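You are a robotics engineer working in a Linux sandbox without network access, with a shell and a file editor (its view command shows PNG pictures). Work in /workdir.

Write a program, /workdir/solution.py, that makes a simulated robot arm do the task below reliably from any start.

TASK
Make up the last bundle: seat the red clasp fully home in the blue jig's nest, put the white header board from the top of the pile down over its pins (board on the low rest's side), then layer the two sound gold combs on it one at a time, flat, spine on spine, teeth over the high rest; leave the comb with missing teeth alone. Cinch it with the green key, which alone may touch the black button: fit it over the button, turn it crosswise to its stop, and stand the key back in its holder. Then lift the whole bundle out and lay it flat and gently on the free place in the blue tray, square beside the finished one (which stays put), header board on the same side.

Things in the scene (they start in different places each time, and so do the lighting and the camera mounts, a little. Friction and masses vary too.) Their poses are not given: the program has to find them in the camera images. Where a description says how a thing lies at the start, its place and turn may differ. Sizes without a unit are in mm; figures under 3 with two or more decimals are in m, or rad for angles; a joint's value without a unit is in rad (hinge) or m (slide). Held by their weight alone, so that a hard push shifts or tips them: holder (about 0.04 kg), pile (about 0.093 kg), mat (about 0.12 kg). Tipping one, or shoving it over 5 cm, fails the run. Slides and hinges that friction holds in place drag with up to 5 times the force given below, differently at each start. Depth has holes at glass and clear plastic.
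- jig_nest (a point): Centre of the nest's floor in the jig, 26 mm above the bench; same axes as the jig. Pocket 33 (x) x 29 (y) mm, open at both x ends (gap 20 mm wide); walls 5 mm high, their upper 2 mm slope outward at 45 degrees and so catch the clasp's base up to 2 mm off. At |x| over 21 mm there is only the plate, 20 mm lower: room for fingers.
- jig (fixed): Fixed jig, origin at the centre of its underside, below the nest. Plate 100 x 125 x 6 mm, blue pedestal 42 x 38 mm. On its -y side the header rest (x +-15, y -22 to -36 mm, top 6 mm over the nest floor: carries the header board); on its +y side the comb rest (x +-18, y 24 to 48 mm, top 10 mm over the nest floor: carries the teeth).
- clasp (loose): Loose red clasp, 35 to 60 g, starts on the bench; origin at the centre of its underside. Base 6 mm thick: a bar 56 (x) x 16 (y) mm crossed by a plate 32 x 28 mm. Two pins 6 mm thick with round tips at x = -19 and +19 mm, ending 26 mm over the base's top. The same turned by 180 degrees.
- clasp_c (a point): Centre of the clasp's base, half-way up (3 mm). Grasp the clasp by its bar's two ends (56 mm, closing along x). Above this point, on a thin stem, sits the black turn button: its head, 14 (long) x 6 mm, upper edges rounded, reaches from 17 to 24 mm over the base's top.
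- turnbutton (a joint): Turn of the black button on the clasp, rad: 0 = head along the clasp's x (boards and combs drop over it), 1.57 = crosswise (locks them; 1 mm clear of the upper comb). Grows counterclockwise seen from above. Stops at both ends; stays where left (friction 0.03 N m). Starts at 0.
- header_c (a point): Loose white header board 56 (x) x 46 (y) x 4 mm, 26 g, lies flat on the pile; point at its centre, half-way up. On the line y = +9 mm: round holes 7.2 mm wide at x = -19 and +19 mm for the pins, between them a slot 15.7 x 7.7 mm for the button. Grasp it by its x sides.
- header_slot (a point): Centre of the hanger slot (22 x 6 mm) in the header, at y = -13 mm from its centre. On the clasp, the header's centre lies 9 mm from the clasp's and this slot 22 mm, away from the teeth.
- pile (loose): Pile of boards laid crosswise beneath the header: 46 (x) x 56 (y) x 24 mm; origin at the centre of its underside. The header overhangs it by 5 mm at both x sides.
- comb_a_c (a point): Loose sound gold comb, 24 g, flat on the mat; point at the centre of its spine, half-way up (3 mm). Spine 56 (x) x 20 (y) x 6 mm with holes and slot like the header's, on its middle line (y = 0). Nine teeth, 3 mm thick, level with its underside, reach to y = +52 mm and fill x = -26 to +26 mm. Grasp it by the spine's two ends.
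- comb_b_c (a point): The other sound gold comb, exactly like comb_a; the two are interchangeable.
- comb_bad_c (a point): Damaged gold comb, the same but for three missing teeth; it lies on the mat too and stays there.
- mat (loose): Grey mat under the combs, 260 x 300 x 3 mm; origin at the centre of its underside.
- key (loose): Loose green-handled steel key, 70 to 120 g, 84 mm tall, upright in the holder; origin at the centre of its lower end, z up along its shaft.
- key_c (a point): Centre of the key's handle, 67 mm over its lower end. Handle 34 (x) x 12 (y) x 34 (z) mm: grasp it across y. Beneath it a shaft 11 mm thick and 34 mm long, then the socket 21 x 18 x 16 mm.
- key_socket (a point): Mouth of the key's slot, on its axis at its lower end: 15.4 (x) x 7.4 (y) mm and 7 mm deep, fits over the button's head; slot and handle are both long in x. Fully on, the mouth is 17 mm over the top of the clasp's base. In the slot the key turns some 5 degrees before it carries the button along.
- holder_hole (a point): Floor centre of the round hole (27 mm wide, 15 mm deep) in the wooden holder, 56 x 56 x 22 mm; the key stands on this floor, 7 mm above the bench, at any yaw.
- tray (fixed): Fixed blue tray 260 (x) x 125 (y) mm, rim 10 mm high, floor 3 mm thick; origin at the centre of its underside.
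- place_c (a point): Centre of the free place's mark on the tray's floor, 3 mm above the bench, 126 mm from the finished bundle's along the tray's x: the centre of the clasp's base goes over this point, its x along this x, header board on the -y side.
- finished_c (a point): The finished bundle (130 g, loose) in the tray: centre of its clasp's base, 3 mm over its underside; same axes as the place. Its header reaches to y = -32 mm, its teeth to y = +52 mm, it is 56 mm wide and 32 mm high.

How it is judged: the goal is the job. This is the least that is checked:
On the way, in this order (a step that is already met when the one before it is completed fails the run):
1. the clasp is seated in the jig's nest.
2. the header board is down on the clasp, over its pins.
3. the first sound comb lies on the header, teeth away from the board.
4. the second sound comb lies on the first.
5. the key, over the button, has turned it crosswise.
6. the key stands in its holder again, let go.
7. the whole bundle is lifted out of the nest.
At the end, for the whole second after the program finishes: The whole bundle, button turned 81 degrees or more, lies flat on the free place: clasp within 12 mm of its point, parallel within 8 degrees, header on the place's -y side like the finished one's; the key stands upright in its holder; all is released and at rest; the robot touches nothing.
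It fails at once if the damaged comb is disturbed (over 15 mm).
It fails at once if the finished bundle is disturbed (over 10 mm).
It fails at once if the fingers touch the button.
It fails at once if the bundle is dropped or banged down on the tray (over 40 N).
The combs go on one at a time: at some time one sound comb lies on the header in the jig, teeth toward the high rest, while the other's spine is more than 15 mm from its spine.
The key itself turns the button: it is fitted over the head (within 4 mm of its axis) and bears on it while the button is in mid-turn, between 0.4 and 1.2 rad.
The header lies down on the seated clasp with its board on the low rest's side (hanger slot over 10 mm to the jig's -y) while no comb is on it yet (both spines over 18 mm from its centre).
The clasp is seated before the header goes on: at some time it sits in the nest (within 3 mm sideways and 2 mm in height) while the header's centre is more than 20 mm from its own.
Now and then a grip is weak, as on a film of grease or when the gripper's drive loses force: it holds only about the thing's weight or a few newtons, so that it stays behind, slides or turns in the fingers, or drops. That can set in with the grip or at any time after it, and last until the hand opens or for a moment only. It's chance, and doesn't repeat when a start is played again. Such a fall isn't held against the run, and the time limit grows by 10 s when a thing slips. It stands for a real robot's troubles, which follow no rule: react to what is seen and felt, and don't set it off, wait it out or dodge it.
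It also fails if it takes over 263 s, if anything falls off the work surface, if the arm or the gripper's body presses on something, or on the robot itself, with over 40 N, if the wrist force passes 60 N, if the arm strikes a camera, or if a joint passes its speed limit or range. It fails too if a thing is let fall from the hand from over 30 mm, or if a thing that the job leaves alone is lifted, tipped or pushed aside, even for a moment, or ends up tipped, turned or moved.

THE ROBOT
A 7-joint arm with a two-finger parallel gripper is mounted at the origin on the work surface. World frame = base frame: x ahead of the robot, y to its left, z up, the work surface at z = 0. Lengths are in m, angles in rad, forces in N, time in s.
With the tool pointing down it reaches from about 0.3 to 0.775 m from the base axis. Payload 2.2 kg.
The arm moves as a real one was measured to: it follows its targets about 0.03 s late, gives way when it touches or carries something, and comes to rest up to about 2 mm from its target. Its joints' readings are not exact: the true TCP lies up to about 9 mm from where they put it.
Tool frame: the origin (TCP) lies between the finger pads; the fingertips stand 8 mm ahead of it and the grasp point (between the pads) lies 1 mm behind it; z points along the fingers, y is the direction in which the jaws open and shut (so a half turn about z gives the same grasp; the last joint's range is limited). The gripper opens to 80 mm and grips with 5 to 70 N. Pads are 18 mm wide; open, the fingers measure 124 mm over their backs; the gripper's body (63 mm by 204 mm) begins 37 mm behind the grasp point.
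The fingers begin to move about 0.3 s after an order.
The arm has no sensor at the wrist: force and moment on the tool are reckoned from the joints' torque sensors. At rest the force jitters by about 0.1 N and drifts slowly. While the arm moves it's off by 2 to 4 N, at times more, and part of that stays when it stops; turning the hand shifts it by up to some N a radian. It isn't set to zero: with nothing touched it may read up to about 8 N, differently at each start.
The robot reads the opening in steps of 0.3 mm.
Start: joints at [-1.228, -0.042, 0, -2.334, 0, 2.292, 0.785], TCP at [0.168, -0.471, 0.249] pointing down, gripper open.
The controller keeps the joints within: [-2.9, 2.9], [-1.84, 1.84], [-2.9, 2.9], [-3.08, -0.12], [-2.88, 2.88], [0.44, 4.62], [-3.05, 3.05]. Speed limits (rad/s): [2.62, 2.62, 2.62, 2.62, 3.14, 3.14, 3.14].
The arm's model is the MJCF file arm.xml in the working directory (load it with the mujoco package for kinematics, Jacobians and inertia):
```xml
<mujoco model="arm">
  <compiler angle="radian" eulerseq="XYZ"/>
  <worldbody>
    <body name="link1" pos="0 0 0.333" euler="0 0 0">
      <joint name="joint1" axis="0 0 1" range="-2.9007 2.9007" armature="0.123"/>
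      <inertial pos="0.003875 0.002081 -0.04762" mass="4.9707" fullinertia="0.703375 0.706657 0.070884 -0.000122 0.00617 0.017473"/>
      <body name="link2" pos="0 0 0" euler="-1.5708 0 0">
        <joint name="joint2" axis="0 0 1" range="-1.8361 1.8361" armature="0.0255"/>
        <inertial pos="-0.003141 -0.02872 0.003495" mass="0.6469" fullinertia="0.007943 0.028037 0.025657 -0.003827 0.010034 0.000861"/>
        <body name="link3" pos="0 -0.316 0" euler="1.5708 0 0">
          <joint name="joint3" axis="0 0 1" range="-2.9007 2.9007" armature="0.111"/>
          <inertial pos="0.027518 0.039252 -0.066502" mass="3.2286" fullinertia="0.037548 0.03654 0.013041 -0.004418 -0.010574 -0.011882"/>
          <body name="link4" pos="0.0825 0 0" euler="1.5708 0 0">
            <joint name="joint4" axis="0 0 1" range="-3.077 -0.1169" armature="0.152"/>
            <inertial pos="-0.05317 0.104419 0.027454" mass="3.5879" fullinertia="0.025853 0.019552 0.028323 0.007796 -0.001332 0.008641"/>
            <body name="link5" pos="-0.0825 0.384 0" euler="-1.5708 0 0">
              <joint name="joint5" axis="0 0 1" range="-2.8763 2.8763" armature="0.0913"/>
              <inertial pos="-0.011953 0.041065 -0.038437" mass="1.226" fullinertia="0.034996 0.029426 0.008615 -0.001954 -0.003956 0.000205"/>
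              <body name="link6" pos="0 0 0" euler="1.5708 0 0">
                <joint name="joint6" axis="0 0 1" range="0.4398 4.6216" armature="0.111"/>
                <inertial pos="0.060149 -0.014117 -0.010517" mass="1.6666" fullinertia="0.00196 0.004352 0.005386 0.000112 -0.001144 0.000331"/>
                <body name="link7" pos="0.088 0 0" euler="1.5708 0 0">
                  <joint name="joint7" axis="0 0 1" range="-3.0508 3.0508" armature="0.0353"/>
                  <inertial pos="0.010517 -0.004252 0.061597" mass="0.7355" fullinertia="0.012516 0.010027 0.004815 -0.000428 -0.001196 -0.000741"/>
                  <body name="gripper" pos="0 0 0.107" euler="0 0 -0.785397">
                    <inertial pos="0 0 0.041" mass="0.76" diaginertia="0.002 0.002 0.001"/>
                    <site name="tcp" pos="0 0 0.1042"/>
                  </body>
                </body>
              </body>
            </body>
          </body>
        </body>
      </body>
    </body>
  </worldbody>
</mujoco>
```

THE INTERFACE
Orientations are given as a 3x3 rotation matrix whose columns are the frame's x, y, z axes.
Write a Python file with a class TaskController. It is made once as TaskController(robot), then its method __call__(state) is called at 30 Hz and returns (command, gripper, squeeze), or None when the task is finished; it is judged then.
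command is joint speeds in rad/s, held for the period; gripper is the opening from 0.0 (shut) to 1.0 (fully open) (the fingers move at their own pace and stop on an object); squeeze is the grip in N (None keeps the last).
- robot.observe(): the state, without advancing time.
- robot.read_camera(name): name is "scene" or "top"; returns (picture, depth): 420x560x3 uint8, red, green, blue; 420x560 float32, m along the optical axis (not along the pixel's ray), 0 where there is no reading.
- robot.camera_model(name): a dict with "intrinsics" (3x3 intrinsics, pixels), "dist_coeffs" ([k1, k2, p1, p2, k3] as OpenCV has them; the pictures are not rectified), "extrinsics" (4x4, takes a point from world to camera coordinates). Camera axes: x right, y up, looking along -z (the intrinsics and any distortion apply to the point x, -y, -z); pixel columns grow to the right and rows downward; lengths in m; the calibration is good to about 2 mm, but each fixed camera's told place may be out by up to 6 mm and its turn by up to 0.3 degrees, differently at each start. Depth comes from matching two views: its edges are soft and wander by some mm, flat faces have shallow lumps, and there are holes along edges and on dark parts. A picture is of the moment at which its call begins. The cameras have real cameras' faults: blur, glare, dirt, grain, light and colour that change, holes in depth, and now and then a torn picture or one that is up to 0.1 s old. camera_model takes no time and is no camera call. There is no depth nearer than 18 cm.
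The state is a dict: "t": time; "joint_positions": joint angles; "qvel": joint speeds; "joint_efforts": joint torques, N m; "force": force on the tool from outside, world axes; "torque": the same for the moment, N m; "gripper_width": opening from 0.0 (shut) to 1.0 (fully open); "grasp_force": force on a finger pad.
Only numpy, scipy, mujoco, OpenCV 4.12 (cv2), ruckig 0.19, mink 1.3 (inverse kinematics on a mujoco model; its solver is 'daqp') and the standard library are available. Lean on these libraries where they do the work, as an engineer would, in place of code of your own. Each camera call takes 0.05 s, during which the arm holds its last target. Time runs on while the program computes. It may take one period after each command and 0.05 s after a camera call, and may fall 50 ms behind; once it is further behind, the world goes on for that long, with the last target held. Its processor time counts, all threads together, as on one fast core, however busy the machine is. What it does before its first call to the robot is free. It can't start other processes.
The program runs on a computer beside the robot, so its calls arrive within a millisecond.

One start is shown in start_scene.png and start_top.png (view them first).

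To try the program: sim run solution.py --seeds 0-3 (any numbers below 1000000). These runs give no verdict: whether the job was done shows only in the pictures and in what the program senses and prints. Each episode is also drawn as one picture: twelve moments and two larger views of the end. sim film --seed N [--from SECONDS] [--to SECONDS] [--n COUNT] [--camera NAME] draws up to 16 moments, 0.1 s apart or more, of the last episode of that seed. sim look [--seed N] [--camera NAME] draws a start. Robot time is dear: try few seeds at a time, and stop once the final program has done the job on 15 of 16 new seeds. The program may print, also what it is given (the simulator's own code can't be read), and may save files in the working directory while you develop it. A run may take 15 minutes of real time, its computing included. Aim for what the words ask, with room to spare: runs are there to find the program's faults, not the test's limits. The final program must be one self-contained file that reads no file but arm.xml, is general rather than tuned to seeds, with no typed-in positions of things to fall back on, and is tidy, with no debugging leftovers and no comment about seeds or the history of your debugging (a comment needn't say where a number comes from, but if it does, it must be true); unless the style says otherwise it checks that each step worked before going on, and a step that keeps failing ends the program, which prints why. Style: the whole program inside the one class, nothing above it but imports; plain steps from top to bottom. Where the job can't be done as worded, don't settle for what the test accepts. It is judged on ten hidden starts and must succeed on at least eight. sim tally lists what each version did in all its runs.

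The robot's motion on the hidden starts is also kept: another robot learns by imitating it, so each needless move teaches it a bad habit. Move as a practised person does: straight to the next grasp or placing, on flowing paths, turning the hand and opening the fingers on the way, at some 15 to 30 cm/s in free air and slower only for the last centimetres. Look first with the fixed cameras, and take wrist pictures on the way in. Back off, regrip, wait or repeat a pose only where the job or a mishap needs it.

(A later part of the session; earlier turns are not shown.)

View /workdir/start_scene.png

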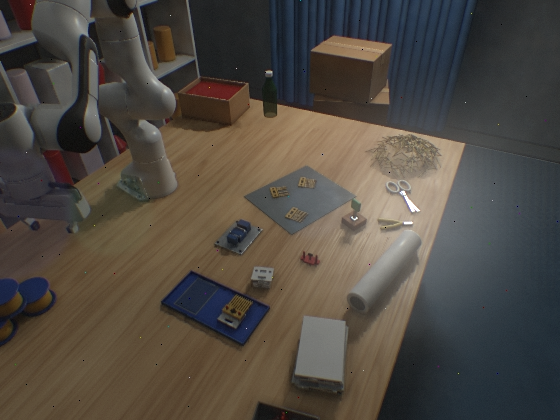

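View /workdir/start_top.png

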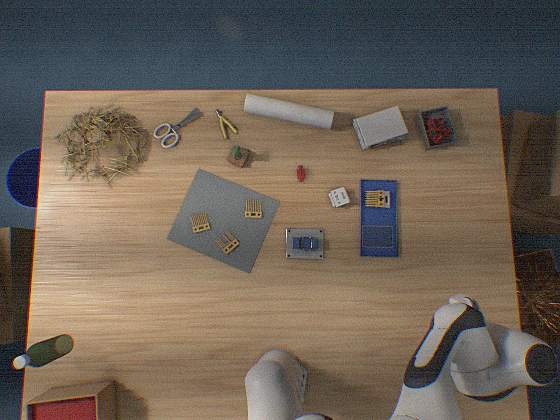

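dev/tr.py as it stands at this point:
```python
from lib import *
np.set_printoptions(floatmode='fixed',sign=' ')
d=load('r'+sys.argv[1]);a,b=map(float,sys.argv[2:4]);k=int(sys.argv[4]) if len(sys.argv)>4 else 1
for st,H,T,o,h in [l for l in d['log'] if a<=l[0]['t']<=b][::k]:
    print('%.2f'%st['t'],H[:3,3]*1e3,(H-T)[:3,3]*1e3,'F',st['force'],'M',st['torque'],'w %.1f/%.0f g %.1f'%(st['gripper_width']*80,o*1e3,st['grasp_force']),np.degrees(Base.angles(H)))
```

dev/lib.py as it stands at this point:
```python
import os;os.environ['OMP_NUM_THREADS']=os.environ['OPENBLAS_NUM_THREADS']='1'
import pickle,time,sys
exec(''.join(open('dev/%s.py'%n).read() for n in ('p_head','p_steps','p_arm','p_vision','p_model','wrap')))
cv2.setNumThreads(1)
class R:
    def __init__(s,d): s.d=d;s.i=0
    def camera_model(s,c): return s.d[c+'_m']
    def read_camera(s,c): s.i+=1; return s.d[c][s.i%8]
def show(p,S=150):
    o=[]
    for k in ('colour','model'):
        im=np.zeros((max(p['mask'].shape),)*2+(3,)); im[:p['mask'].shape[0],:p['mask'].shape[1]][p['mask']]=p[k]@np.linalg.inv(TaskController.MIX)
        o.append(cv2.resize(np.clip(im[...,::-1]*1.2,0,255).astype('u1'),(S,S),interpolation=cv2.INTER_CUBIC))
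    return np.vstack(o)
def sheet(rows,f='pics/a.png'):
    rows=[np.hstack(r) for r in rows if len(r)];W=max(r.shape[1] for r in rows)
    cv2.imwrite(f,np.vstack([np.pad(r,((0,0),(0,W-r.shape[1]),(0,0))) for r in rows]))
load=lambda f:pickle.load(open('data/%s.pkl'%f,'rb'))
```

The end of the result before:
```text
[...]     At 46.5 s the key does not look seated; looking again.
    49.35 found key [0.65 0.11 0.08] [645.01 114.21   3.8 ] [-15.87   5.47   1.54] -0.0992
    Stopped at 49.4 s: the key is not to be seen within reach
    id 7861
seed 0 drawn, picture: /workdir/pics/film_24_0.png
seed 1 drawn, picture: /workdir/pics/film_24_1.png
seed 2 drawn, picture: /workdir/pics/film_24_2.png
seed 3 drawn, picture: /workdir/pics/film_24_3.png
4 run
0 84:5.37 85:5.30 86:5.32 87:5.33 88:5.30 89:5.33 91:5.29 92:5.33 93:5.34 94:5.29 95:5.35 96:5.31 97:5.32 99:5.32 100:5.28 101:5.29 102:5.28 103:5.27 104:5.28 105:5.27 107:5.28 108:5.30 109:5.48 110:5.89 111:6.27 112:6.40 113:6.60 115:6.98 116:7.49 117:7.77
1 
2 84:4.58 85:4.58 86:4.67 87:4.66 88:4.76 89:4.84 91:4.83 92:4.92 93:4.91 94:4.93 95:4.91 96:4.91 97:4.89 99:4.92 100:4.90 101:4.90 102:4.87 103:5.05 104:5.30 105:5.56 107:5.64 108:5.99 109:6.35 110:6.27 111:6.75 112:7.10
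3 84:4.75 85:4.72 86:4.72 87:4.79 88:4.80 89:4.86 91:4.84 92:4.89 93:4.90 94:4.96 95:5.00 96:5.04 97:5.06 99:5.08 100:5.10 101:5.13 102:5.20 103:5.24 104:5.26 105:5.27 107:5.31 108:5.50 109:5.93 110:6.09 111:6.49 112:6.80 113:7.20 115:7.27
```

```bash
cd /workdir; python dev/tr.py 0 6.6 8.2 3;python dev/tr.py 0 11.2 12.1 2; cat > dev/gam.py <<'E'
from lib import *
import multiprocessing as mp
def f(g):
  o=[];M=[]
  for s in ('0','2','3','10','4'):
    d=load('r'+s);c=TaskController(None);c.cameras=d['cams'];G=lambda p:np.float32(130/g*(p/130)**g);c.cameras['scene']['first']=G(c.cameras['scene']['first'])
    for tag,t,v in [e for e in d['ev'] if len(e)==3 and isinstance(e[2],dict) and 'pic' in e[2]]:
        if not v['held'] or 'key' in v['held'] or v['hand'][2,3]>.052: continue
        hand=v['hand'];pic=G(v['pic'].astype('f4'));parts={k:hand@J for k,J in v['held'].items()}
        n=list(parts)[0];T=parts[n];T[:2,3]=v['pose']['jig'][:2,3];T[2,3]=min((.026,.032,.036,.042),key=lambda z:abs(z-T[2,3])) if n[:2]=='co' else .026 if n=='clasp' else .032
        r=hand[:3,3]-c.eye('scene');r/=np.linalg.norm(r);u=np.cross(r,[0,0,1]);u/=np.linalg.norm(u);A=np.array([u,np.cross(u,r)]);hand=T@np.linalg.inv(v['held'][n])
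        def scene(p): return {**v['pose'],**c.hand_bodies(c.frame(*p[:2]@A)@hand,v['width']),**{k:c.frame(*p[2:]@A)@J for k,J in parts.items()}}
        S=scene(np.zeros(4));pa=c.patch('scene',pic,np.vstack([c.apply(S[k],c.corners[k]) for k in ('finger+','finger-',*parts)]),backdrop=True)
        p,C,m=c.fit([pa],scene,[.005]*4,[.0015]*4,20);o.append((n[:2],np.r_[p*1e3,m*10]))
  return '\n'.join('%s %s %s %s'%(g,k,np.mean([x for n,x in o if n==k],0),np.std([x for n,x in o if n==k],0)) for k in ('cl','he','co'))
print('\n'.join(mp.Pool(3).map(f,[1,1.5,2.2])))
E
python dev/gam.py
```

```text
6.62 [ 638.75 -183.69    6.12] [ 0.08  0.29  1.12] F [-3.47  2.56 -3.69] M [ 0.24  0.73  0.18] w 80.1/80 g 0.0 [-94.50   0.01   0.03]
6.72 [ 638.75 -183.67    4.15] [ 0.09  0.31  1.15] F [-2.90  3.17 -4.77] M [ 0.35  0.59  0.20] w 80.1/80 g 0.0 [-94.50   0.01   0.03]
6.82 [ 638.77 -183.61    2.18] [ 0.11  0.37  1.18] F [-4.43  2.21 -5.18] M [ 0.13  0.93  0.24] w 80.1/80 g 0.0 [-94.49   0.01   0.03]
6.92 [ 639.07 -183.73    1.49] [ 0.34  0.21  1.58] F [-5.44  3.56  1.77] M [ 0.76  1.10  0.30] w 80.1/80 g 3.3 [-94.49   0.04   0.02]
7.02 [ 639.30 -183.84    2.38] [ 0.23 -0.12  1.06] F [-3.95  2.06 -5.84] M [ 0.06  0.83  0.23] w 80.1/80 g 0.0 [-94.50   0.05   0.01]
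7.12 [ 641.23 -188.20    7.26] [ 0.14 -0.50 -0.01] F [-3.22  1.70 -2.08] M [ 0.17  0.57  0.13] w 80.1/80 g 2.3 [-94.49   0.00   0.02]
7.22 [ 641.03 -187.21    7.34] [ 1.29 -1.56 -0.89] F [-2.30  2.84 -5.56] M [ 0.26  0.53  0.18] w 80.1/80 g 0.0 [-94.52   0.11   0.01]
7.32 [ 639.76 -184.76    7.61] [ 1.01 -0.65 -1.33] F [-1.92 -0.74 -6.37] M [-0.42  0.47  0.08] w 80.1/80 g 0.0 [-94.53   0.00   0.03]
7.42 [ 638.92 -183.89    8.50] [ 0.26  0.08 -0.50] F [-2.61 -0.71 -6.76] M [-0.45  0.56  0.09] w 80.1/48 g 0.0 [-94.52  -0.01   0.02]
7.52 [ 639.05 -184.00    8.99] [ 0.39 -0.02 -0.01] F [-0.67  0.07 -6.91] M [-0.30  0.29  0.05] w 80.1/48 g 0.0 [-94.53   0.03   0.02]
7.62 [ 638.97 -183.96    8.92] [ 0.30  0.01 -0.08] F [-0.38  0.67 -6.86] M [-0.21  0.25  0.03] w 80.1/48 g 0.0 [-94.53   0.02   0.02]
7.72 [ 638.89 -183.95    8.86] [ 0.23  0.02 -0.14] F [ 0.09  1.01 -7.25] M [-0.17  0.20  0.03] w 80.1/48 g 0.0 [-94.53   0.01   0.02]
7.82 [ 638.85 -183.93    8.83] [ 0.19  0.04 -0.17] F [ 0.04  1.30 -7.17] M [-0.15  0.17  0.02] w 74.0/48 g 0.0 [-94.53   0.00   0.02]
7.92 [ 638.84 -183.93    8.82] [ 0.17  0.05 -0.18] F [ 0.23  1.67 -7.11] M [-0.08  0.12  0.00] w 64.4/48 g 0.0 [-94.53   0.00   0.02]
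8.02 [ 638.78 -183.92    8.82] [ 0.11  0.05 -0.18] F [ 0.17  1.16 -6.90] M [-0.08  0.13  0.03] w 54.9/48 g 50.2 [-94.53  -0.00   0.02]
8.12 [ 638.65 -183.88    8.97] [-0.01  0.10 -0.68] F [ 0.20  1.39 -7.49] M [-0.06  0.13  0.03] w 54.6/48 g 50.0 [-94.53  -0.01   0.02]
11.21 [ 432.80   75.28   43.50] [ 0.56 -0.44  1.80] F [-3.11 -4.99 -5.76] M [-1.08  0.33  0.27] w 55.2/48 g 15.3 [-16.95  -0.03  -0.02]
11.28 [ 432.42   75.45   42.05] [ 0.17 -0.27  1.69] F [-4.63 -5.40 -6.32] M [-1.13  0.61  0.32] w 55.2/48 g 15.3 [-16.96  -0.04   0.01]
11.34 [ 432.01   75.80   40.29] [-0.24  0.08  1.27] F [-3.93 -3.60 -6.14] M [-0.84  0.53  0.25] w 55.2/48 g 15.3 [-16.94  -0.01   0.02]
11.41 [ 431.88   76.07   38.66] [-0.37  0.35  0.97] F [-2.50 -3.93 -5.44] M [-0.82  0.33  0.22] w 55.2/48 g 15.3 [-16.94   0.02   0.01]
11.47 [ 431.99   76.06   37.35] [-0.25  0.35  0.99] F [-2.23 -4.04 -6.46] M [-0.90  0.23  0.22] w 55.2/48 g 15.3 [-16.94   0.01   0.01]
11.54 [ 432.06   75.97   36.22] [-0.19  0.25  1.19] F [-2.15 -3.28 -3.85] M [-0.70  0.31  0.18] w 55.2/48 g 15.3 [-16.94  -0.00   0.01]
11.61 [ 431.85   76.00   35.02] [-0.39  0.28  1.33] F [-3.17 -3.30 -3.88] M [-0.67  0.45  0.21] w 55.2/48 g 15.3 [-16.93  -0.02   0.03]
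11.68 [ 431.90   76.08   33.73] [-0.35  0.36  1.38] F [-3.02 -4.78 -3.69] M [-0.92  0.44  0.24] w 55.2/48 g 15.4 [-16.93  -0.01   0.01]
11.74 [ 431.93   76.16   32.55] [-0.32  0.44  1.52] F [-2.13 -5.01 -2.82] M [-1.02  0.30  0.24] w 55.5/48 g 15.3 [-16.93  -0.00  -0.00]
11.81 [ 432.04   76.19   32.15] [-0.20  0.47  2.46] F [-4.88 -4.44  1.89] M [-0.92  0.94  0.21] w 54.9/48 g 50.0 [-16.92  -0.01  -0.05]
11.88 [ 431.98   76.18   32.10] [-0.24  0.42  2.80] F [-4.95 -4.63  5.26] M [-0.92  1.00  0.20] w 54.9/48 g 50.0 [-16.92  -0.05  -0.07]
11.94 [ 431.91   76.24   32.25] [-0.16  0.22  1.32] F [-0.34 -3.74 -4.84] M [-0.87 -0.06  0.17] w 54.9/48 g 50.0 [-16.87  -0.07  -0.06]
12.01 [ 431.89   76.20   32.23] [-0.09  0.02  0.30] F [-0.40 -4.68 -5.82] M [-0.97 -0.06  0.18] w 54.9/48 g 50.0 [-16.87  -0.06  -0.04]
12.07 [ 433.55   73.94   34.34] [-0.09 -0.07  0.25] F [-1.02 -4.00 -3.52] M [-0.86  0.04  0.19] w 54.9/72 g 50.0 [-16.89  -0.05  -0.02]
multiprocessing.pool.RemoteTraceback: 
"""
Traceback (most recent call last):
  File "/workdir/dev/gam.py", line 14, in f
    p,C,m=c.fit([pa],scene,[.005]*4,[.0015]*4,20);o.append((n[:2],np.r_[p*1e3,m*10]))
          ~~~~~^^^^^^^^^^^^^^^^^^^^^^^^^^^^^^^^^^
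  File "<string>", line 855, in fit
  File "<string>", line 1275, in note
AttributeError: 'TaskController' object has no attribute 'state'. Did you mean: 'stack'?
"""

The above exception was the direct cause of the following exception:

Traceback (most recent call last):
  File "/workdir/dev/gam.py", line 16, in <module>
    print('\n'.join(mp.Pool(3).map(f,[1,1.5,2.2])))
                    ~~~~~~~~~~~~~~^^^^^^^^^^^^^^^
AttributeError: 'TaskController' object has no attribute 'state'
```

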